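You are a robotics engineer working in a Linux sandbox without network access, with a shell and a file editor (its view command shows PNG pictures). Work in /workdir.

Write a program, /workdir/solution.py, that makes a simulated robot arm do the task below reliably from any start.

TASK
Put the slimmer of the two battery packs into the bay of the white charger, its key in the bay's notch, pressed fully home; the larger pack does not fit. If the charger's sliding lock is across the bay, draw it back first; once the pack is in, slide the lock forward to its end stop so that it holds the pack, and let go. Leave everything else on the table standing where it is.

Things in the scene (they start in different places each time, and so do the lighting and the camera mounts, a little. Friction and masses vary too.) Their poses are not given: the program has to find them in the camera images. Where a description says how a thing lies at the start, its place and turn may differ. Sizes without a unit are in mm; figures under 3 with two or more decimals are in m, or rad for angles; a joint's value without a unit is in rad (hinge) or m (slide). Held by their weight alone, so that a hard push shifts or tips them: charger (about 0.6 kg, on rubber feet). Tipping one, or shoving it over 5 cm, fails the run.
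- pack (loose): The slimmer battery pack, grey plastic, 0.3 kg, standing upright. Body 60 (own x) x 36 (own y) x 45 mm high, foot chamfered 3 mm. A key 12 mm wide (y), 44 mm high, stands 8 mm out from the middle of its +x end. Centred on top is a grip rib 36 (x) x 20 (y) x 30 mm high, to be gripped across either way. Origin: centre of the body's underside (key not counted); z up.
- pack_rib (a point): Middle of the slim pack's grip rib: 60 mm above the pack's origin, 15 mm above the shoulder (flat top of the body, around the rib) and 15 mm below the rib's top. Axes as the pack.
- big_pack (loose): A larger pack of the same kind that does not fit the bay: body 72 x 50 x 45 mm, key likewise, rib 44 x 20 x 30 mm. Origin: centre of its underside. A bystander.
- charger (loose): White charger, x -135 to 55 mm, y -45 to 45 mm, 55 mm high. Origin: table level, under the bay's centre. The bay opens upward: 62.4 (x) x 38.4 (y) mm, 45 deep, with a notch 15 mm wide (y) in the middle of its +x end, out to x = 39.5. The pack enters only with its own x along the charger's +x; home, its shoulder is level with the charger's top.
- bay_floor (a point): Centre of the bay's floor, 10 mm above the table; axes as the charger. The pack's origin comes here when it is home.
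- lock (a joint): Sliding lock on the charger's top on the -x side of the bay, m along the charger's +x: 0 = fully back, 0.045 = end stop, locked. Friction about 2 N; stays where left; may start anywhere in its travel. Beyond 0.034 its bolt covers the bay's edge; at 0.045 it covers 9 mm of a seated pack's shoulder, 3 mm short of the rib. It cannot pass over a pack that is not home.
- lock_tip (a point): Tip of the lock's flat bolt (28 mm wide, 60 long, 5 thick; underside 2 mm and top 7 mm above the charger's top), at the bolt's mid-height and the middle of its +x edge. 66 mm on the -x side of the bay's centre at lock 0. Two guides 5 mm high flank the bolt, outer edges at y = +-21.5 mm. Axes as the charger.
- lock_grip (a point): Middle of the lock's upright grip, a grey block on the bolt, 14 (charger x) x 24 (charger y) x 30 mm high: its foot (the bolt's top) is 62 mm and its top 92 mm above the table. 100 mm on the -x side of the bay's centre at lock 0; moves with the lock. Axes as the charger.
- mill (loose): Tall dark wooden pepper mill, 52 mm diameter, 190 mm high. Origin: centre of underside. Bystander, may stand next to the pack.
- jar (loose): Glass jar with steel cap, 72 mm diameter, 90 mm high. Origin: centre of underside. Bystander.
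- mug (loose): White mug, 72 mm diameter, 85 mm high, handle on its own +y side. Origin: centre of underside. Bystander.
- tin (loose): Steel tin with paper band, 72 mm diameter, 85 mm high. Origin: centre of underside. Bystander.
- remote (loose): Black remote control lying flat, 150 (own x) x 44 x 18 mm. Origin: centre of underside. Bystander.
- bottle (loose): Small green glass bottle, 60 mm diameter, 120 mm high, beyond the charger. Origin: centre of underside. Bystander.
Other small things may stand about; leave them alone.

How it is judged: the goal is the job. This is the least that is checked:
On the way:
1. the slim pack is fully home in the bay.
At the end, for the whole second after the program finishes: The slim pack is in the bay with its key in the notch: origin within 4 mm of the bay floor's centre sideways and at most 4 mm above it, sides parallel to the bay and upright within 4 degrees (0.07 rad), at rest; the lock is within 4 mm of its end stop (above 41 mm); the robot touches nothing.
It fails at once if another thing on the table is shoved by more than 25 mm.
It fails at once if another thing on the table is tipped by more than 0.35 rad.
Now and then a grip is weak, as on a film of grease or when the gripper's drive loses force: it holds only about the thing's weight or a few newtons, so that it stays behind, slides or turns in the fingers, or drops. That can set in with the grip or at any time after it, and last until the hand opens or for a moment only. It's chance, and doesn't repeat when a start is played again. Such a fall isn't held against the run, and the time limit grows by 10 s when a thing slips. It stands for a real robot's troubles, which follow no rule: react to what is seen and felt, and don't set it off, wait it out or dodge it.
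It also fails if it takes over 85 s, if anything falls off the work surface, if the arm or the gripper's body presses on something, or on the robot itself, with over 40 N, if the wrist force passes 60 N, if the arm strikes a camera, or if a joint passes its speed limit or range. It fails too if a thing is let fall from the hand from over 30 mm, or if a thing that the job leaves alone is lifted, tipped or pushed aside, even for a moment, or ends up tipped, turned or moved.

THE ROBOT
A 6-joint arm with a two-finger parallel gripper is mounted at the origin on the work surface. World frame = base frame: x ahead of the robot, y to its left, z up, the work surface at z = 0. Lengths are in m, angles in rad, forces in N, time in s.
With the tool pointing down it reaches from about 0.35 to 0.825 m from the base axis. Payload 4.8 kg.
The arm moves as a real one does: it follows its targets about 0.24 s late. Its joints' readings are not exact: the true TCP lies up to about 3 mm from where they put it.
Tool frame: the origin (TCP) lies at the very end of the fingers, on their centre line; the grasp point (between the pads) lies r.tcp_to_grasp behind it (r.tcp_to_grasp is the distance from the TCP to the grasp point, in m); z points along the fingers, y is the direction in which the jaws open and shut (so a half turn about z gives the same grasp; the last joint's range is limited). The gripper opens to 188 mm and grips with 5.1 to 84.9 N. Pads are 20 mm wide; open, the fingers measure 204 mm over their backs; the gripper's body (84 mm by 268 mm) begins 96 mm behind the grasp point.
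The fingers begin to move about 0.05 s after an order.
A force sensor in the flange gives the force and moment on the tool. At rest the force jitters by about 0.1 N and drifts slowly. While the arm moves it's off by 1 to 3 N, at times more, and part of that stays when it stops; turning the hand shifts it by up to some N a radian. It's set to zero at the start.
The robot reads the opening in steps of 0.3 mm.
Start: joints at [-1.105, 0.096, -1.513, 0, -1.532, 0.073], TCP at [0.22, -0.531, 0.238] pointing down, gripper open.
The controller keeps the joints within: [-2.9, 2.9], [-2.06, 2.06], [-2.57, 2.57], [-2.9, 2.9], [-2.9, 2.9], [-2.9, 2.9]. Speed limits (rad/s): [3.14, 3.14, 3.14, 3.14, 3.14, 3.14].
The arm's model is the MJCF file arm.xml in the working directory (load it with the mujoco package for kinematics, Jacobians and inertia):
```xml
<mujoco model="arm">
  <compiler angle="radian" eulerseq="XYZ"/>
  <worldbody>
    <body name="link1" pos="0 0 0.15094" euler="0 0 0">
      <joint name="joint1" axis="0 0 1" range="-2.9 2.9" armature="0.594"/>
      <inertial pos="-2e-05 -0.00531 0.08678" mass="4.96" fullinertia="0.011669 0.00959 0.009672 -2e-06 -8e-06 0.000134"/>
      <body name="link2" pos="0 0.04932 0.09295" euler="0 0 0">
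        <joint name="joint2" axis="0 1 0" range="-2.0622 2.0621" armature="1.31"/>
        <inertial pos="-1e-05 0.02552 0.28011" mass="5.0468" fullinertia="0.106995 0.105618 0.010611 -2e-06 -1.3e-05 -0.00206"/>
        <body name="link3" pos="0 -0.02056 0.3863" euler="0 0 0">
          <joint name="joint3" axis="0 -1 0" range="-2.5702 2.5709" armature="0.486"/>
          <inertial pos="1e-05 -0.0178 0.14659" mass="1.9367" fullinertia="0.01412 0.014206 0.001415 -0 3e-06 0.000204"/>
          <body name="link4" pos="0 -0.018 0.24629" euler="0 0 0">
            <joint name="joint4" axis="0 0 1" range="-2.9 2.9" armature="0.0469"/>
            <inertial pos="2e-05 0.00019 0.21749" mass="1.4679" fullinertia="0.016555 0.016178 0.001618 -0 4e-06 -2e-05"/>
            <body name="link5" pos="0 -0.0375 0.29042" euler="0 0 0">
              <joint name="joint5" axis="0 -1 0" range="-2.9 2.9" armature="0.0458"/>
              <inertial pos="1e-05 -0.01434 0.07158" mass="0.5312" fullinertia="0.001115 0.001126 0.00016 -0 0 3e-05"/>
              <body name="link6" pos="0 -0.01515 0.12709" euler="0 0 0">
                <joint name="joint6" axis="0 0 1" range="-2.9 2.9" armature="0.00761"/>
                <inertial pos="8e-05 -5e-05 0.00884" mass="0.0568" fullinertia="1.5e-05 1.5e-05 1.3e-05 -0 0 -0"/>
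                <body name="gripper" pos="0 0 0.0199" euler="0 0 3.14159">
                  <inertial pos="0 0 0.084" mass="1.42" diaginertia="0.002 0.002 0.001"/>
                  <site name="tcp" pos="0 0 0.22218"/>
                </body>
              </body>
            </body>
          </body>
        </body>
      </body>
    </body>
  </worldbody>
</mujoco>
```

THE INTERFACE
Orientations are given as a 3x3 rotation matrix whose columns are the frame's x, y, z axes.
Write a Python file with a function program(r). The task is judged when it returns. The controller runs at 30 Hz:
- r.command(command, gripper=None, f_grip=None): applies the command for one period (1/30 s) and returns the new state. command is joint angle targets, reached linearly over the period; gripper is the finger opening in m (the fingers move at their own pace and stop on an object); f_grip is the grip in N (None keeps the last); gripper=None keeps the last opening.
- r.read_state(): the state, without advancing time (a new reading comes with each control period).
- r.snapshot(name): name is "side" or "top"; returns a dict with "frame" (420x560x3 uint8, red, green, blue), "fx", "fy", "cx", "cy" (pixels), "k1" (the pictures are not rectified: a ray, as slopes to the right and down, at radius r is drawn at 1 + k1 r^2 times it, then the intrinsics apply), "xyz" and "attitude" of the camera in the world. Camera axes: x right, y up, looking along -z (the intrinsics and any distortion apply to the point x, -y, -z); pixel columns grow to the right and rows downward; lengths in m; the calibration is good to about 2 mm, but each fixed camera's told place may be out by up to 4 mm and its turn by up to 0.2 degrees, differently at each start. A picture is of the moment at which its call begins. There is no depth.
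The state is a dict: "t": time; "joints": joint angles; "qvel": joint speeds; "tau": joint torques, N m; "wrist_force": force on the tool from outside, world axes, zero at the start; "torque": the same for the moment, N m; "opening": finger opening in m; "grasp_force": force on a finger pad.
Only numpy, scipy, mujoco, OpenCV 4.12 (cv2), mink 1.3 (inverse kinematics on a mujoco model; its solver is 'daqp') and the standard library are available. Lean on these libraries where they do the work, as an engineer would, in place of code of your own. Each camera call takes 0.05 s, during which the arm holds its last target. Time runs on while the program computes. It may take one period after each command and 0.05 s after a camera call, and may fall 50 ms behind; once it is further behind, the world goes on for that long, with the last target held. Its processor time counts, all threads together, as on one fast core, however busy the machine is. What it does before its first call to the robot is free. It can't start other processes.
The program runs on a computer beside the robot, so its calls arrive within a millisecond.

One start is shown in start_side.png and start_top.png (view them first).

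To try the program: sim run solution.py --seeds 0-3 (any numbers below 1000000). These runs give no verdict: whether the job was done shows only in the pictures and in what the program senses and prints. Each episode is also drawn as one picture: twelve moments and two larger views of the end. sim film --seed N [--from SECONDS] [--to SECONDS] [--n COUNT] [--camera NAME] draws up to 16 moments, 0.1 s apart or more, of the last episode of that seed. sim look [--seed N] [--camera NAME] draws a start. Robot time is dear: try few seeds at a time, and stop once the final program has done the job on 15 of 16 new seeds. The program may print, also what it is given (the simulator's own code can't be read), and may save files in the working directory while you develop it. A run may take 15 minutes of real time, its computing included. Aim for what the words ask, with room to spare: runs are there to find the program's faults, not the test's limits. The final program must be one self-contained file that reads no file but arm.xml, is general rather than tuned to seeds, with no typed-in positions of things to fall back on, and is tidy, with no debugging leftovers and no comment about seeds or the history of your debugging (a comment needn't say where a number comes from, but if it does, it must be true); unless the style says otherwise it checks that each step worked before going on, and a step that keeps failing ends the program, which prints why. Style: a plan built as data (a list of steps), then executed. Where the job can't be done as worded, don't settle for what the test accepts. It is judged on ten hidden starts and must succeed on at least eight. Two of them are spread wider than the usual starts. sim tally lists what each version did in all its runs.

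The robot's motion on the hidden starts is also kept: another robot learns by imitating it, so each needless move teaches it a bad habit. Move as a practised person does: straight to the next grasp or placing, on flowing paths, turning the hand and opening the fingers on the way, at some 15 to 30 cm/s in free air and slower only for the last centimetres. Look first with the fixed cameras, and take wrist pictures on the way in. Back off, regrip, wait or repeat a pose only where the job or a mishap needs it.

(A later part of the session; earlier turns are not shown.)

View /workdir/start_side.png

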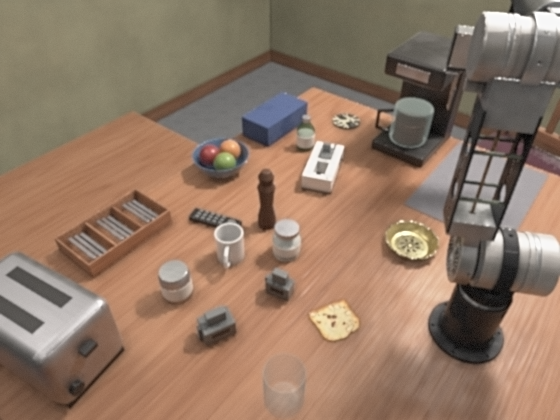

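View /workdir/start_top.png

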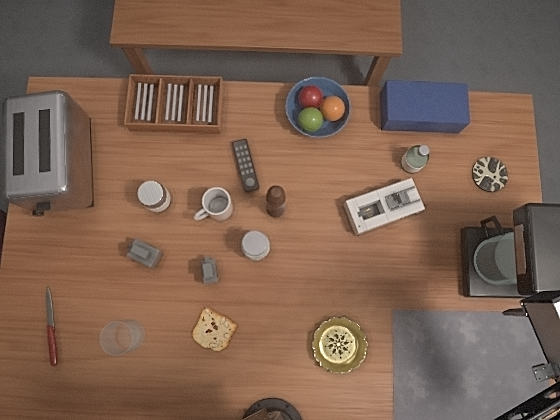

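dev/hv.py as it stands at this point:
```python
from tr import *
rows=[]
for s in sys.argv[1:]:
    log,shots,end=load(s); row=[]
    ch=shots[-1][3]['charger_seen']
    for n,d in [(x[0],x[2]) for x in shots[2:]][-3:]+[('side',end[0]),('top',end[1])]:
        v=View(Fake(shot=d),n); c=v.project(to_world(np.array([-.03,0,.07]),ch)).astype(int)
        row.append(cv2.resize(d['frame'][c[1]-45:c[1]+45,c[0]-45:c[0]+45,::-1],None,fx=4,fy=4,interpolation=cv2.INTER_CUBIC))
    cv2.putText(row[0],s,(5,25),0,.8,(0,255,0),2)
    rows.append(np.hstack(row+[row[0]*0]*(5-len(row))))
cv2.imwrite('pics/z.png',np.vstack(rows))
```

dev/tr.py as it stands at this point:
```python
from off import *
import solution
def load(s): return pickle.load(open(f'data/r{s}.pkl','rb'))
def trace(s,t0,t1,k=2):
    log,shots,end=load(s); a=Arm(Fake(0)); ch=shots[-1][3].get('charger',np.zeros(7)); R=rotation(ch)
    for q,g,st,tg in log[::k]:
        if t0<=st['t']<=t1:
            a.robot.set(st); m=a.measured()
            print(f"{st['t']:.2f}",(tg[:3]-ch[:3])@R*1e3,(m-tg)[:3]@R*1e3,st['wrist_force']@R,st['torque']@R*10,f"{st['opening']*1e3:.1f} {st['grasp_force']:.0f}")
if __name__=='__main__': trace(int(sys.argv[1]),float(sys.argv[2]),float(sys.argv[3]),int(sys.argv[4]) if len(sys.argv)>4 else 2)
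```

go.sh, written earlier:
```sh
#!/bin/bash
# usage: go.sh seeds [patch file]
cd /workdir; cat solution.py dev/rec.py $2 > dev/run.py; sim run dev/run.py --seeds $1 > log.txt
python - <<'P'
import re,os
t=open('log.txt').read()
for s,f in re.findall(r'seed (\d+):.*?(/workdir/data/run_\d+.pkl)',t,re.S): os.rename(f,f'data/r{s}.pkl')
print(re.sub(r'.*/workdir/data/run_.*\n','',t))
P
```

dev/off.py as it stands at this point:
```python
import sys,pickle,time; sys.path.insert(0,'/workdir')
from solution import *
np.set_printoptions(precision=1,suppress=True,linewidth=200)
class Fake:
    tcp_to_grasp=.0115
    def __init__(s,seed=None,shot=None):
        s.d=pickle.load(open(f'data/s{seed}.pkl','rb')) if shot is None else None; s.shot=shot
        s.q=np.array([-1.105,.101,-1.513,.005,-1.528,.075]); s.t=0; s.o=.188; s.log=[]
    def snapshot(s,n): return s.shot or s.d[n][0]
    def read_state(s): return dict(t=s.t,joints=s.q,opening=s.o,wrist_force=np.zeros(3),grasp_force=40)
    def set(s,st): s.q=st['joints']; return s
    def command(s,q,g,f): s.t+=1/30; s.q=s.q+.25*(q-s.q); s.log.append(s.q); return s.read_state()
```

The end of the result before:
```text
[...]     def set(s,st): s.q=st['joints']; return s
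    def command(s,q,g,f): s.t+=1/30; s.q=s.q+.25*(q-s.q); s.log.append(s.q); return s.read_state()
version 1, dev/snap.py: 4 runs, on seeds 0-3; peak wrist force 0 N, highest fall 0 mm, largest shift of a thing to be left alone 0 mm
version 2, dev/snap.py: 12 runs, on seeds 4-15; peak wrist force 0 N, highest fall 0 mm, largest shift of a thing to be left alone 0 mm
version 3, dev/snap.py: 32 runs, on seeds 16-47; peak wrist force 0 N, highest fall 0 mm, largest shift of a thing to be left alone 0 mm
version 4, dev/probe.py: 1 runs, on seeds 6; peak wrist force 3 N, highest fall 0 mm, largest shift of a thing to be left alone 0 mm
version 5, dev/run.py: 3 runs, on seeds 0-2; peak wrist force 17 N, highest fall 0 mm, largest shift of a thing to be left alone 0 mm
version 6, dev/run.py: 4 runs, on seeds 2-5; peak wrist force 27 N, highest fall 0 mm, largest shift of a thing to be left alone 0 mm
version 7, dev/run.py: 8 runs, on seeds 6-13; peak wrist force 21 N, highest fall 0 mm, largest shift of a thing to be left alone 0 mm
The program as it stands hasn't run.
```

```bash
cd /workdir && sed -i 's/wrist_force=np.zeros(3),/wrist_force=np.zeros(3),torque=np.zeros(3),/' dev/off.py && export OMP_NUM_THREADS=1 && dev/go.sh 8-9 dev/p_home.py
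```

```text
seed 8: ran (18.1 s, 0.57 s of it while the program computed)
  peaks (forces smoothed over 0.04 s; joint_speed as a share of its limit): {'wrist_N': 21.86, 'joint_speed': 0.8}
  printed:
      0.0 s: survey the table
      0.7 s: draw the lock back
    lock 1.2288207219548695 True
      4.6 s: reach for the pack
      6.9 s: grip the pack
      7.1 s: carry the pack to the bay
      seen [1.31 2.7 ] [2.8  2.2  2.81] 71.42386
      seen [1.22 4.46] [1.94 1.67 2.1 ] 76.0289
      seen [-1.9   7.66] [1.07 1.43 1.51] 111.58057
      9.9 s: insert the pack
    inserted [ 0.26 -0.57 -1.44] [-1.88 -0.27 10.65]
     12.3 s: let go
     12.5 s: slide the lock forward
    lock -0.26253480403146817 True
     16.0 s: withdraw
    Done: the pack is home and the lock is at its end stop.
    end 16.7
seed 9: ran (15.25 s, 0.58 s of it while the program computed)
  peaks (forces smoothed over 0.04 s; joint_speed as a share of its limit): {'wrist_N': 20.47, 'joint_speed': 0.34}
  printed:
      0.0 s: survey the table
      0.7 s: reach for the pack
      4.5 s: grip the pack
      4.8 s: carry the pack to the bay
      seen [0.3  0.65] [2.42 2.82 2.8 ] 108.01842
      seen [-1.34 -5.42] [1.85 1.58 1.94] 126.419205
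      seen [-1.24 -5.59] [1.27 1.37 1.44] 141.3382
      7.9 s: insert the pack
    inserted [ 0.09 -1.54  0.21] [-0.35 -2.09 15.63]
     10.1 s: let go
     10.3 s: slide the lock forward
    lock 4.876270900262651 True
     13.1 s: withdraw
    Done: the pack is home and the lock is at its end stop.
    end 13.8
seed 8 drawn, picture: /workdir/pics/film_66_8.png
seed 9 drawn, picture: /workdir/pics/film_66_9.png
2 run
```

```bash
cd /workdir && export OMP_NUM_THREADS=1 && python dev/hv.py 8 9; python dev/tr.py 9 7.5 13.3 2
```

View /workdir/pics/z.png

```text
7.55 [  3.3  -3.2 152. ] [ 5.6  3.5 18.1] [ 0.1  0.4 -2.7] [-0.5  0.9  0. ] 19.8 45
7.62 [  2.1  -3.3 142.2] [ 1.4  2.8 20.8] [ 0.3  1.7 -3.3] [ 0.8  0.6 -0. ] 19.8 45
7.68 [  1.7  -3.3 134.2] [-2.   0.4 21. ] [-1.4  0.7 -2. ] [-0.5  1.6  0. ] 19.8 45
7.80 [  1.6  -3.3 127. ] [-2.3  0.6 11.6] [ 0.  -0.1 -5.8] [ 0.1 -0.1  0.1] 19.8 45
7.87 [  1.6  -3.3 125.9] [-2.2  0.9  6.6] [-0.2  0.8 -5.6] [0.5 0.4 0.1] 19.8 45
7.93 [  0.4  -2.7 125.5] [-1.   0.2  3.1] [-0.1 -0.2 -4.7] [-0.2 -0.1 -0.1] 19.8 45
8.00 [ -1.1  -1.8 123.8] [ 0.6 -0.6  3.2] [-0.2  0.6 -3.7] [ 0.3  0.1 -0. ] 19.8 45
8.07 [ -2.   -1.2 120.8] [ 1.3 -1.5  5.2] [-0.5 -0.3 -2.8] [-0.3 -0.  -0. ] 19.8 45
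8.13 [ -2.6  -0.9 117.5] [ 1.3 -1.6  6.6] [-0.   0.1 -3.1] [-0.1  0.   0. ] 19.8 45
8.20 [ -2.9  -0.7 114.1] [ 1.  -1.2  6.8] [-1.   0.3 -3.7] [0.2 0.3 0.2] 19.8 45
8.27 [ -3.1  -0.6 111.6] [ 0.8 -0.8  5.9] [-1.3 -0.2 -3.5] [0.3 0.5 0. ] 19.8 45
8.33 [ -3.2  -0.6 109.8] [ 0.8 -0.5  4.4] [-0.5  0.5 -3.8] [-0.1 -0.   0.1] 19.8 45
8.40 [ -3.3  -0.5 108.6] [ 0.6 -0.3  3.1] [-0.1  0.6 -4.2] [ 0.1  0.2 -0. ] 19.8 45
8.47 [ -3.3  -0.5 107.4] [ 0.4 -0.2  2.6] [-0.4  0.4 -3.7] [0.1 0.2 0. ] 19.8 45
8.53 [ -3.3  -0.5 106.1] [ 0.2 -0.2  2.5] [-0.4  1.  -3.2] [0.1 0.2 0.1] 19.8 45
8.60 [ -3.3  -0.5 104.8] [ 0.1 -0.2  2.6] [ 0.3  0.6 -3.1] [0.  0.2 0. ] 19.8 45
8.67 [ -3.3  -0.5 103.4] [ 0.  -0.1  2.6] [-0.   0.2 -3.5] [-0.   0.2  0. ] 19.8 45
8.73 [ -3.3  -0.5 102.1] [ 0.  -0.1  2.6] [ 0.2  0.4 -3. ] [-0.1  0.2  0. ] 19.8 45
8.80 [ -3.3  -0.5 100.8] [-0.3 -0.1  2.9] [-0.7  0.6 -1.1] [0.8 1.8 0.1] 19.8 45
8.87 [-3.3 -0.5 99.5] [-0.9 -0.1  3.4] [-1.5  0.4  0.1] [ 1.6  1.8 -0. ] 19.8 45
8.93 [-3.3 -0.5 98.3] [-0.9  0.2  2.7] [-2.3  1.1 -3.5] [3.  5.6 0.4] 19.8 45
9.00 [-3.3 -0.5 96. ] [-0.9  0.3  3.5] [-2.3  1.  -2.8] [2.6 6.2 0.5] 19.8 45
9.07 [-3.4 -0.5 92.3] [-0.9  0.3  5.7] [-2.4  2.1 -2.2] [3.4 6.1 0.7] 19.8 45
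9.13 [-3.4 -0.5 88.3] [-0.9  0.3  7.1] [-3.   2.6 -1.7] [3.7 6.4 0.8] 19.8 45
9.20 [-3.5 -0.5 84.3] [-0.8  0.3  7.6] [-2.8  1.8 -1.9] [3.3 7.  0.7] 19.8 45
9.27 [-3.5 -0.4 80.3] [-0.8  0.3  7.7] [-3.1  2.1 -2.2] [3.2 7.3 0.7] 19.8 45
9.33 [-3.6 -0.4 76.3] [-0.8  0.3  7.7] [-2.4  1.8 -3.1] [3.1 7.5 0.9] 19.8 45
9.40 [-3.6 -0.4 72.3] [-0.8  0.3  7.7] [-2.8  1.4 -2.6] [3.  7.4 0.6] 19.8 45
9.47 [-3.7 -0.4 68.4] [-0.8  0.3  7.7] [-4.2  1.6 -2.9] [2.9 7.4 0.7] 19.8 45
9.53 [-3.8 -0.4 65.7] [-0.7  0.3  6.5] [-3.7  1.5 -2.4] [2.7 7.3 0.7] 19.8 45
9.60 [-3.9 -0.3 63.9] [-0.6  0.3  4.6] [-3.   1.9 -2.8] [2.2 7.9 0.7] 19.8 45
9.67 [-3.9 -0.3 62.8] [-0.6  0.3  3.2] [-3.8  1.2 -2.5] [2.2 7.7 0.7] 19.8 45
9.73 [-4.  -0.3 61.7] [-0.5  0.3  2.5] [-3.5  1.5 -1.7] [2.3 7.6 0.8] 19.8 45
9.80 [-4.1 -0.3 60.6] [-0.5  0.2  2.3] [-3.7  1.4 -1.7] [2.7 7.3 0.8] 19.8 45
9.87 [-4.2 -0.2 59.6] [-0.4  0.2  2.2] [-3.8  1.4 -1.3] [3.  7.1 0.7] 19.8 45
9.93 [-4.2 -0.2 58.5] [-0.4  0.2  2.7] [-2.7  1.5  1.5] [3.7 5.4 0.6] 19.8 45
10.00 [-4.3 -0.2 57.6] [-0.5  0.1  3.5] [-2.2  1.   5.9] [3.1 3.6 0.6] 19.8 45
10.07 [-4.3 -0.2 57.3] [-0.5  0.1  3.8] [-1.9  0.9  9.5] [2.6 2.4 0.6] 19.8 45
10.13 [-4.3 -0.2 57.4] [-0.5  0.1  3.6] [-1.9  0.6 11.5] [2.4 1.7 0.6] 19.8 45
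10.25 [-4.3 -0.2 59.2] [-0.6  0.1  1.8] [-1.8  0.6 11.8] [2.3 1.7 0.7] 19.8 45
10.32 [-4.3 -0.2 59.2] [ 2.  -2.  -0.4] [ 3.  -2.6 -1.7] [-2.6 -4.1 -0.1] 25.0 0
10.38 [-4.3 -0.2 59.4] [ 4.2 -2.8 -1. ] [-0.7  0.1  0. ] [ 0.3  0.  -0. ] 31.7 0
10.45 [-4.3 -0.2 60.7] [ 6.  -3.6 -2.6] [ 0.6  0.1 -1.3] [-0.4 -0.6  0.2] 33.5 0
10.52 [-4.3 -0.2 63.7] [ 5.  -2.9 -5.2] [-0.7  0.4  0.1] [0.1 0.3 0. ] 33.9 0
10.58 [-4.4 -0.2 69.7] [  4.1  -1.5 -11.5] [-0.5 -0.  -1.1] [-0.2  0.3  0. ] 33.9 0
10.65 [-4.9 -0.1 78.2] [  4.8   1.2 -18.8] [-0.5  0.2 -4.1] [ 0.3  0.  -0. ] 33.9 0
10.72 [-6.3  0.3 87.6] [  6.1   2.8 -22. ] [-0.6  0.9 -3.1] [ 0.3 -0.1  0.1] 33.9 0
10.78 [-9.5  1.  95.6] [  7.9   2.6 -20.3] [-0.7  1.8 -1.8] [ 0.3 -0.2 -0. ] 33.9 0
10.85 [-15.5   2.2 100.6] [ 11.1   0.2 -15.1] [-1.2  0.   1.2] [ 0.   0.1 -0. ] 33.9 0
10.92 [-25.2   4.  103. ] [16.3 -2.  -9. ] [-0.4 -0.8 -0.1] [-0.2 -0.6  0. ] 33.9 0
10.98 [-39.    5.7 103.9] [22.9 -2.9 -3.9] [ 1.4 -0.7 -0.4] [-0.5 -0.9 -0. ] 32.9 0
11.05 [-55.4   6.5 104. ] [28.3 -3.1  1. ] [2.3 0.1 0.1] [-0.4 -0.8 -0.1] 22.6 0
11.12 [-72.2   6.1 103.9] [31.1 -1.   2.3] [2.  1.4 1.4] [ 0.5 -0.6  0. ] 8.2 0
11.18 [-86.9   4.6 103.4] [30.   1.4  3.2] [ 0.2 -0.  -1. ] [ 0.4 -0.   0.1] 2.1 0
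11.25 [-97.7   2.8 101.6] [24.5  2.9  4.9] [-1.6 -1.3 -1.2] [0.1 0.2 0. ] 0.6 0
11.32 [-104.7    1.4   97.5] [15.9  3.9  8.2] [-0.3  0.  -0. ] [0.1 0.1 0. ] 0.6 0
11.38 [-108.6    0.5   90.5] [ 4.8  4.1 13.1] [-8.2 -0.7 -0.8] [-1.6  6.  -0. ] 0.6 0
11.45 [-110.3    0.2   81.9] [ 1.5  3.4 17.1] [-3.3  2.3  2. ] [2.  2.4 0.2] 0.6 0
11.52 [-110.9    0.    73.9] [-0.9  2.9 17.3] [-2.5  0.6  0.4] [-0.1  0.1 -0.1] 0.6 0
11.58 [-111.     0.    68.1] [-2.1  1.5 15.6] [-0.7  0.8  0.2] [-0.3 -0.8 -0.1] 0.6 0
11.65 [-111.     0.    65.3] [-3.8 -0.6 12. ] [-2.8  0.4 -1.5] [-1.6  1.8  0.2] 0.6 0
11.72 [-111.     0.    64.2] [-3.2  0.   7.1] [-1.1  1.2 -2.3] [ 0.2 -0.2 -0.1] 0.6 0
11.78 [-111.     0.    63.3] [-2.7  0.3  4.5] [ 0.   0.7 -0.7] [-0.  -0.1  0.1] 0.6 0
11.85 [-111.    0.   62.] [-2.5  0.5  4. ] [-0.5  0.8  0.2] [ 0.1 -0.1 -0. ] 0.6 0
11.92 [-111.     0.    60.8] [-2.3  0.5  3.7] [-1.2  0.9  0.2] [ 0.1  0.1 -0. ] 0.6 0
11.98 [-111.     0.    59.6] [-1.8  0.5  3.2] [-0.7  0.1  0.1] [ 0.1 -0.1 -0. ] 0.6 0
12.05 [-111.     0.    58.4] [-1.3  0.4  3. ] [-1.1  0.8 -0.1] [ 0.1 -0.  -0.1] 0.6 0
12.12 [-111.     0.    57.1] [-1.1  0.2  3.1] [-0.3  0.7  4. ] [1.1 0.4 0. ] 0.6 3
12.18 [-110.7    0.    56.5] [-1.4  0.2  3.7] [-1.   1.1  8.1] [1.8 1.4 0. ] 0.6 4
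12.25 [-109.     0.    56.3] [-3.1  0.2  3.7] [-1.7  1.2 10.5] [2.3 2.1 0. ] 0.6 5
12.32 [-106.     0.    56.4] [-6.1  0.3  3.6] [-1.   0.9 14.7] [ 1.5  1.  -0.1] 0.6 7
12.38 [-101.7    0.    56.6] [-10.5   0.3   3.1] [-1.   0.1 20.7] [ 0.3  0.2 -0.1] 0.6 10
12.45 [-97.    0.   57.2] [-13.3   0.2   2.5] [-3.1  2.6 20.5] [4.9 5.5 0.1] 0.6 10
12.52 [-92.3   0.   57.9] [-13.7   0.2   2. ] [-3.7  1.9 18.2] [ 4.   4.7 -0.1] 0.6 10
12.58 [-88.3   0.   58.4] [-13.2   0.2   1.5] [-3.   1.4 17.2] [ 3.6  4.8 -0.2] 0.6 9
12.65 [-85.4   0.   58.8] [-11.4   0.3   1.2] [-2.7  1.5 15.5] [ 3.1  4.4 -0.1] 0.6 8
12.72 [-83.5   0.   59.1] [-9.5  0.3  0.9] [-2.9  1.1 13.8] [ 2.8  4.2 -0.1] 0.6 7
12.78 [-82.1   0.   59.3] [-7.9  0.3  0.7] [-3.1  2.  12.5] [2.8 4.2 0. ] 0.6 7
12.85 [-80.9   0.   59.5] [-7.   0.3  0.6] [-2.9  1.9 12.5] [ 2.8  4.1 -0.1] 0.6 7
12.92 [-79.7   0.   59.6] [-6.8  0.3  0.4] [-3.3  1.8 13. ] [ 2.9  4.2 -0.2] 0.6 6
12.98 [-78.5   0.   59.8] [-6.7  0.3  0.3] [-3.   1.9 12.5] [ 3.   4.4 -0.2] 0.6 6
13.05 [-77.3   0.   59.9] [-6.7  0.3  0.2] [-1.9  2.  12. ] [ 3.2  6.8 -0.2] 0.6 6
13.12 [-76.1   0.   60. ] [-7.8  0.3  0.2] [-7.1  1.9  9.6] [ 2.9 13.8 -0. ] 0.6 5
13.18 [-76.2   0.   60.5] [-7.5  0.3 -0.2] [-9.5  1.4  7.9] [ 1.9 19.4 -0.1] 0.6 4
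13.25 [-76.7   0.   62.3] [-6.6  0.3 -1.9] [-9.4  1.   6.4] [ 0.9 17.4 -0.1] 0.6 3
```

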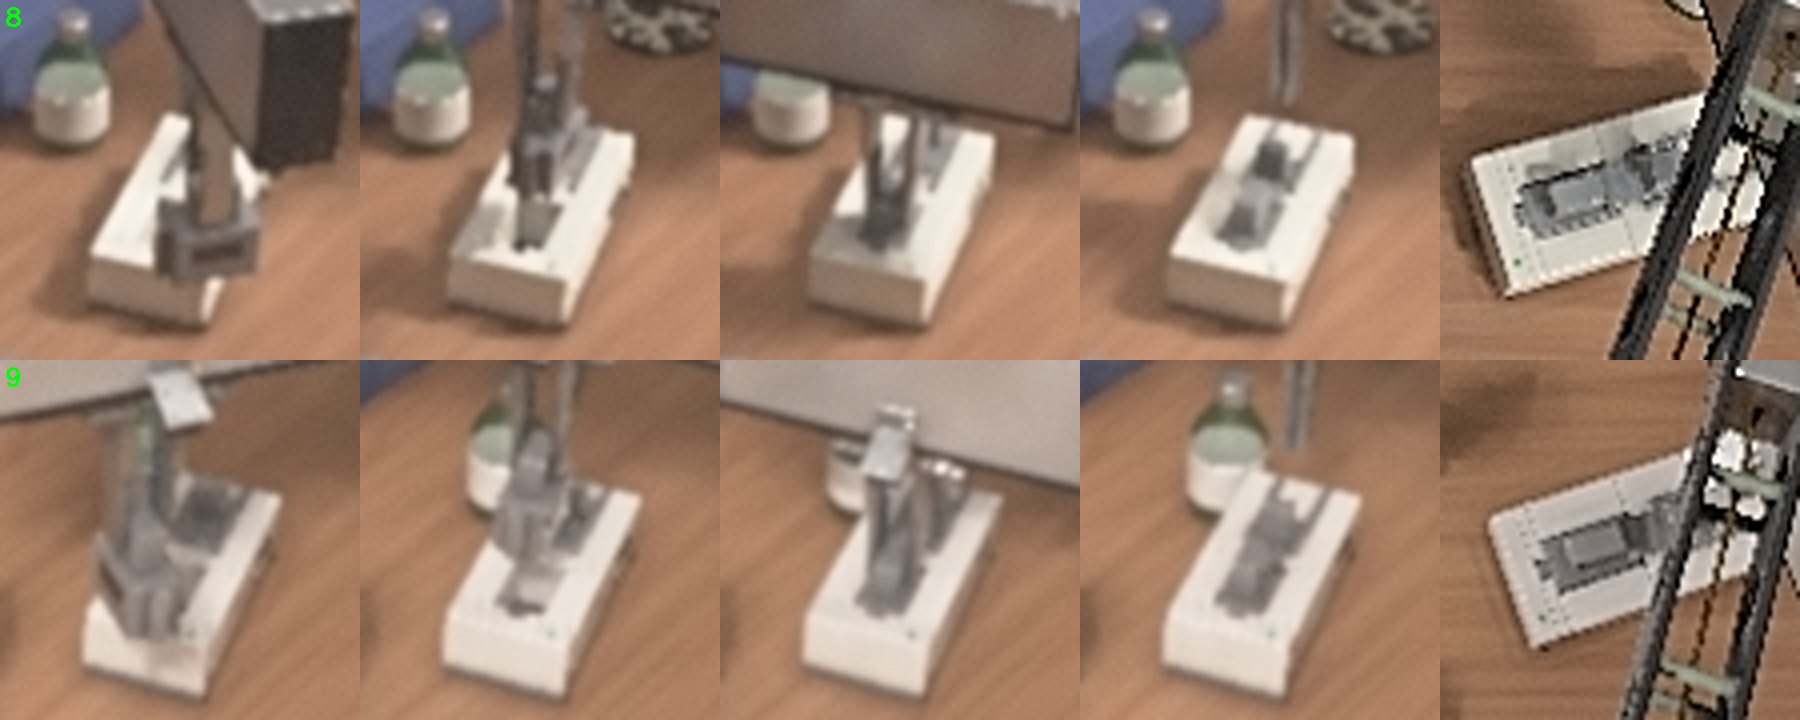

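```bash
cd /workdir && export OMP_NUM_THREADS=1 && cat > dev/sp.py <<'E'
from tr import *
log,shots,end=load(sys.argv[1])
v=np.array([l[2]['qvel'] for l in log]); t=np.array([l[2]['t'] for l in log])
i=np.abs(v).max(1).argmax(); print('shots',[round(s[1]['t'],2) for s in shots]); np.set_printoptions(precision=2)
a,b=(i-12,i+12) if len(sys.argv)<3 else np.searchsorted(t,[float(sys.argv[2]),float(sys.argv[3])])
for k in range(a,b): print(f"{t[k]:.2f}",v[k],np.linalg.norm(log[k][3][:3]-log[k-1][3][:3])/(t[k]-t[k-1]))
E
python dev/sp.py 8 6.9 10
```

```text
shots [0.0, 0.05, 8.17, 8.98, 9.67, 12.32]
6.90 [ 0.01  0.04 -0.03 -0.    0.06  0.  ] 0.0
6.93 [ 0.    0.02 -0.02 -0.    0.04  0.01] 0.0
6.97 [ 0.    0.02 -0.01 -0.    0.02  0.  ] 0.0
7.00 [ 0.    0.01 -0.01 -0.    0.02  0.01] 0.0
7.03 [ 0.    0.01 -0.   -0.    0.01  0.  ] 0.0
7.07 [ 0.    0.   -0.    0.01  0.01  0.  ] 0.0
7.10 [ 0.02  0.    0.02 -0.01 -0.04  0.06] 0.0
7.13 [-0.01  0.    0.01 -0.01 -0.02  0.02] 0.0
7.17 [ 0.   -0.   -0.01 -0.   -0.   -0.  ] 0.012285463646354062
7.20 [-0.  0.  0.  0.  0. -0.] 0.02464471386115449
7.23 [ 0. -0. -0. -0.  0. -0.] 0.036967070791732407
7.27 [-0.  0.  0.  0. -0.  0.] 0.04914185458541598
7.30 [-0.   -0.   -0.    0.01 -0.01  0.  ] 0.061611784652887344
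7.33 [ 0.    0.    0.    0.   -0.06  0.  ] 0.07827051211991452
7.37 [-0.   -0.01 -0.    0.01 -0.1   0.  ] 0.10725540997340788
7.40 [-0.   -0.03 -0.02  0.01 -0.17  0.  ] 0.125206618304417
7.43 [ 0.   -0.06  0.03  0.02 -0.26  0.  ] 0.15012641619099207
7.47 [-0.   -0.11  0.09  0.01 -0.37 -0.  ] 0.17693680812470786
7.50 [-0.01 -0.15  0.13 -0.   -0.34 -0.  ] 0.20649683164927443
7.53 [-0.   -0.15  0.18 -0.   -0.24  0.  ] 0.2338592772908442
7.57 [ 0.   -0.19  0.21 -0.   -0.27 -0.03] 0.2518036544384605
7.60 [-0.   -0.2   0.23 -0.   -0.29 -0.06] 0.25385849187105997
7.63 [-0.   -0.21  0.25  0.   -0.3  -0.09] 0.24957846424520785
7.67 [ 0.   -0.22  0.28 -0.   -0.48 -0.14] 0.2345231933064701
7.70 [-0.   -0.22  0.28  0.   -0.5  -0.21] 0.21714153945828263
7.73 [-0.04 -0.21  0.28  0.02 -0.47 -0.28] 0.19741800028579443
7.77 [-0.07 -0.2   0.26 -0.02 -0.45 -0.37] 0.18026756117389775
7.80 [-0.09 -0.19  0.25 -0.   -0.41 -0.46] 0.17109101711289765
7.83 [-0.12 -0.17  0.22  0.01 -0.37 -0.57] 0.16898892851544775
7.87 [-0.16 -0.16  0.18 -0.   -0.33 -0.76] 0.17243922257581756
7.90 [-0.2  -0.15  0.15 -0.   -0.29 -0.91] 0.17970093591966874
7.93 [-0.24 -0.14  0.12  0.   -0.26 -1.08] 0.18734704153038073
7.97 [-0.28 -0.13  0.08 -0.   -0.22 -1.24] 0.19384997381039862
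8.00 [-0.31 -0.13  0.06 -0.   -0.19 -1.4 ] 0.19965179178689682
8.03 [-0.35 -0.12  0.04  0.   -0.16 -1.53] 0.20230948884513034
8.07 [-0.38 -0.11  0.02  0.   -0.13 -1.65] 0.202028377593984
8.10 [-0.4  -0.09  0.01 -0.   -0.1  -1.74] 0.20192157043728182
8.13 [-0.42 -0.08 -0.    0.   -0.08 -1.8 ] 0.20126681754543516
8.17 [-0.42 -0.06 -0.    0.   -0.06 -1.84] 0.20002911963754705
8.25 [-0.43 -0.02  0.   -0.   -0.02 -1.87] 0.23900241147193882
8.28 [-0.42 -0.01  0.   -0.   -0.02 -1.77] 0.1979212379215503
8.32 [-0.42  0.01  0.01  0.02 -0.02 -1.85] 0.1966667220929169
8.35 [-0.46 -0.01  0.03  0.03 -0.   -2.22] 0.1966263498283905
8.38 [-0.48  0.01  0.07 -0.04 -0.02 -2.16] 0.19599139592440726
8.42 [-0.49  0.05  0.1   0.02 -0.03 -2.18] 0.19481547476562122
8.45 [-0.46  0.09  0.09 -0.01 -0.   -2.04] 0.19487442321698525
8.48 [-0.45  0.12  0.1   0.   -0.   -2.05] 0.19442102743274992
8.52 [-0.44  0.14  0.12  0.   -0.   -2.02] 0.0
8.55 [-0.43  0.15  0.14 -0.    0.01 -1.77] 0.38770075664511244
8.58 [-0.42  0.11  0.09  0.    0.08 -1.41] 0.1934902358438941
8.62 [-0.41  0.22  0.22  0.02 -0.1  -2.51] 0.0
8.65 [-0.4   0.23  0.19 -0.01 -0.03 -1.71] 0.3867020972964615
8.68 [-0.41  0.16  0.13  0.    0.07 -1.44] 0.19347000952447527
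8.72 [-0.39  0.29  0.29  0.01 -0.13 -2.52] 0.0
8.75 [-0.38  0.28  0.23 -0.01  0.09 -1.68] 0.3876260220893864
8.78 [-0.38  0.21  0.18  0.01  0.2  -1.42] 0.19436056623300682
8.82 [-0.35  0.35  0.36  0.08 -0.06 -2.51] 0.19422471473442723
8.85 [-0.31  0.36  0.32 -0.04  0.02 -1.89] 0.19533553938803486
8.88 [-0.33  0.37  0.34  0.01  0.01 -1.96] 0.19592283416370132
8.92 [-0.33  0.36  0.34  0.    0.03 -1.96] 0.0
8.95 [-0.31  0.36  0.34 -0.01  0.03 -1.64] 0.3936741277151508
8.98 [-0.32  0.25  0.22  0.01  0.21 -1.31] 0.19783854499626555
9.07 [-0.27  0.41  0.38  0.02 -0.04 -1.73] 0.15882147160904075
9.10 [-0.25  0.37  0.34 -0.02  0.05 -1.51] 0.19990262341380877
9.13 [-0.24  0.36  0.37  0.01  0.03 -1.54] 0.20054737879233478
9.17 [-0.22  0.39  0.41  0.02 -0.02 -1.57] 0.20058383581777564
9.20 [-0.2   0.42  0.43 -0.02 -0.04 -1.6 ] 0.2018022602872677
9.23 [-0.21  0.44  0.45  0.02 -0.03 -1.66] 0.20236802551762564
9.27 [-0.2   0.45  0.46 -0.01  0.01 -1.67] 0.20132253584749113
9.30 [-0.2   0.46  0.47 -0.    0.   -1.69] 0.19905869690511702
9.33 [-0.19  0.46  0.48  0.01  0.01 -1.7 ] 0.19329366176021237
9.37 [-0.18  0.46  0.48  0.    0.01 -1.68] 0.18409384512563357
9.40 [-0.17  0.46  0.47 -0.    0.01 -1.66] 0.17310748569105586
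9.43 [-0.16  0.45  0.46  0.    0.03 -1.53] 0.1588698389663733
9.47 [-0.16  0.43  0.44 -0.    0.06 -1.49] 0.14255441502990623
9.50 [-0.15  0.41  0.4   0.    0.1  -1.36] 0.12851627328891801
9.53 [-0.13  0.39  0.37 -0.02  0.06 -1.22] 0.1198968541303831
9.57 [-0.11  0.33  0.28  0.01 -0.01 -1.08] 0.11794376411983042
9.60 [-0.09  0.31  0.23  0.    0.04 -0.93] 0.11935327709286885
9.63 [-0.08  0.27  0.16 -0.01  0.11 -0.77] 0.1192642661836995
9.67 [-0.06  0.23  0.1   0.    0.13 -0.62] 0.11265449426742614
9.75 [-0.03  0.16 -0.02  0.    0.14 -0.33] 0.11344981142045511
9.78 [-0.02  0.13 -0.   -0.    0.13 -0.23] 0.05714532318887767
9.82 [-0.02  0.1   0.01  0.    0.12 -0.15] 0.03755638066516602
9.85 [-0.    0.07 -0.03 -0.    0.19 -0.09] 0.022778187939193523
9.88 [ 0.    0.06 -0.05  0.    0.2  -0.05] 0.015532653878999825
9.92 [-0.    0.05 -0.04  0.    0.1  -0.03] 0.0
9.95 [-0.    0.03 -0.05 -0.    0.04 -0.01] 0.009328705577421046
9.98 [ 0.    0.03 -0.03 -0.    0.02 -0.  ] 0.056195897369103937
```

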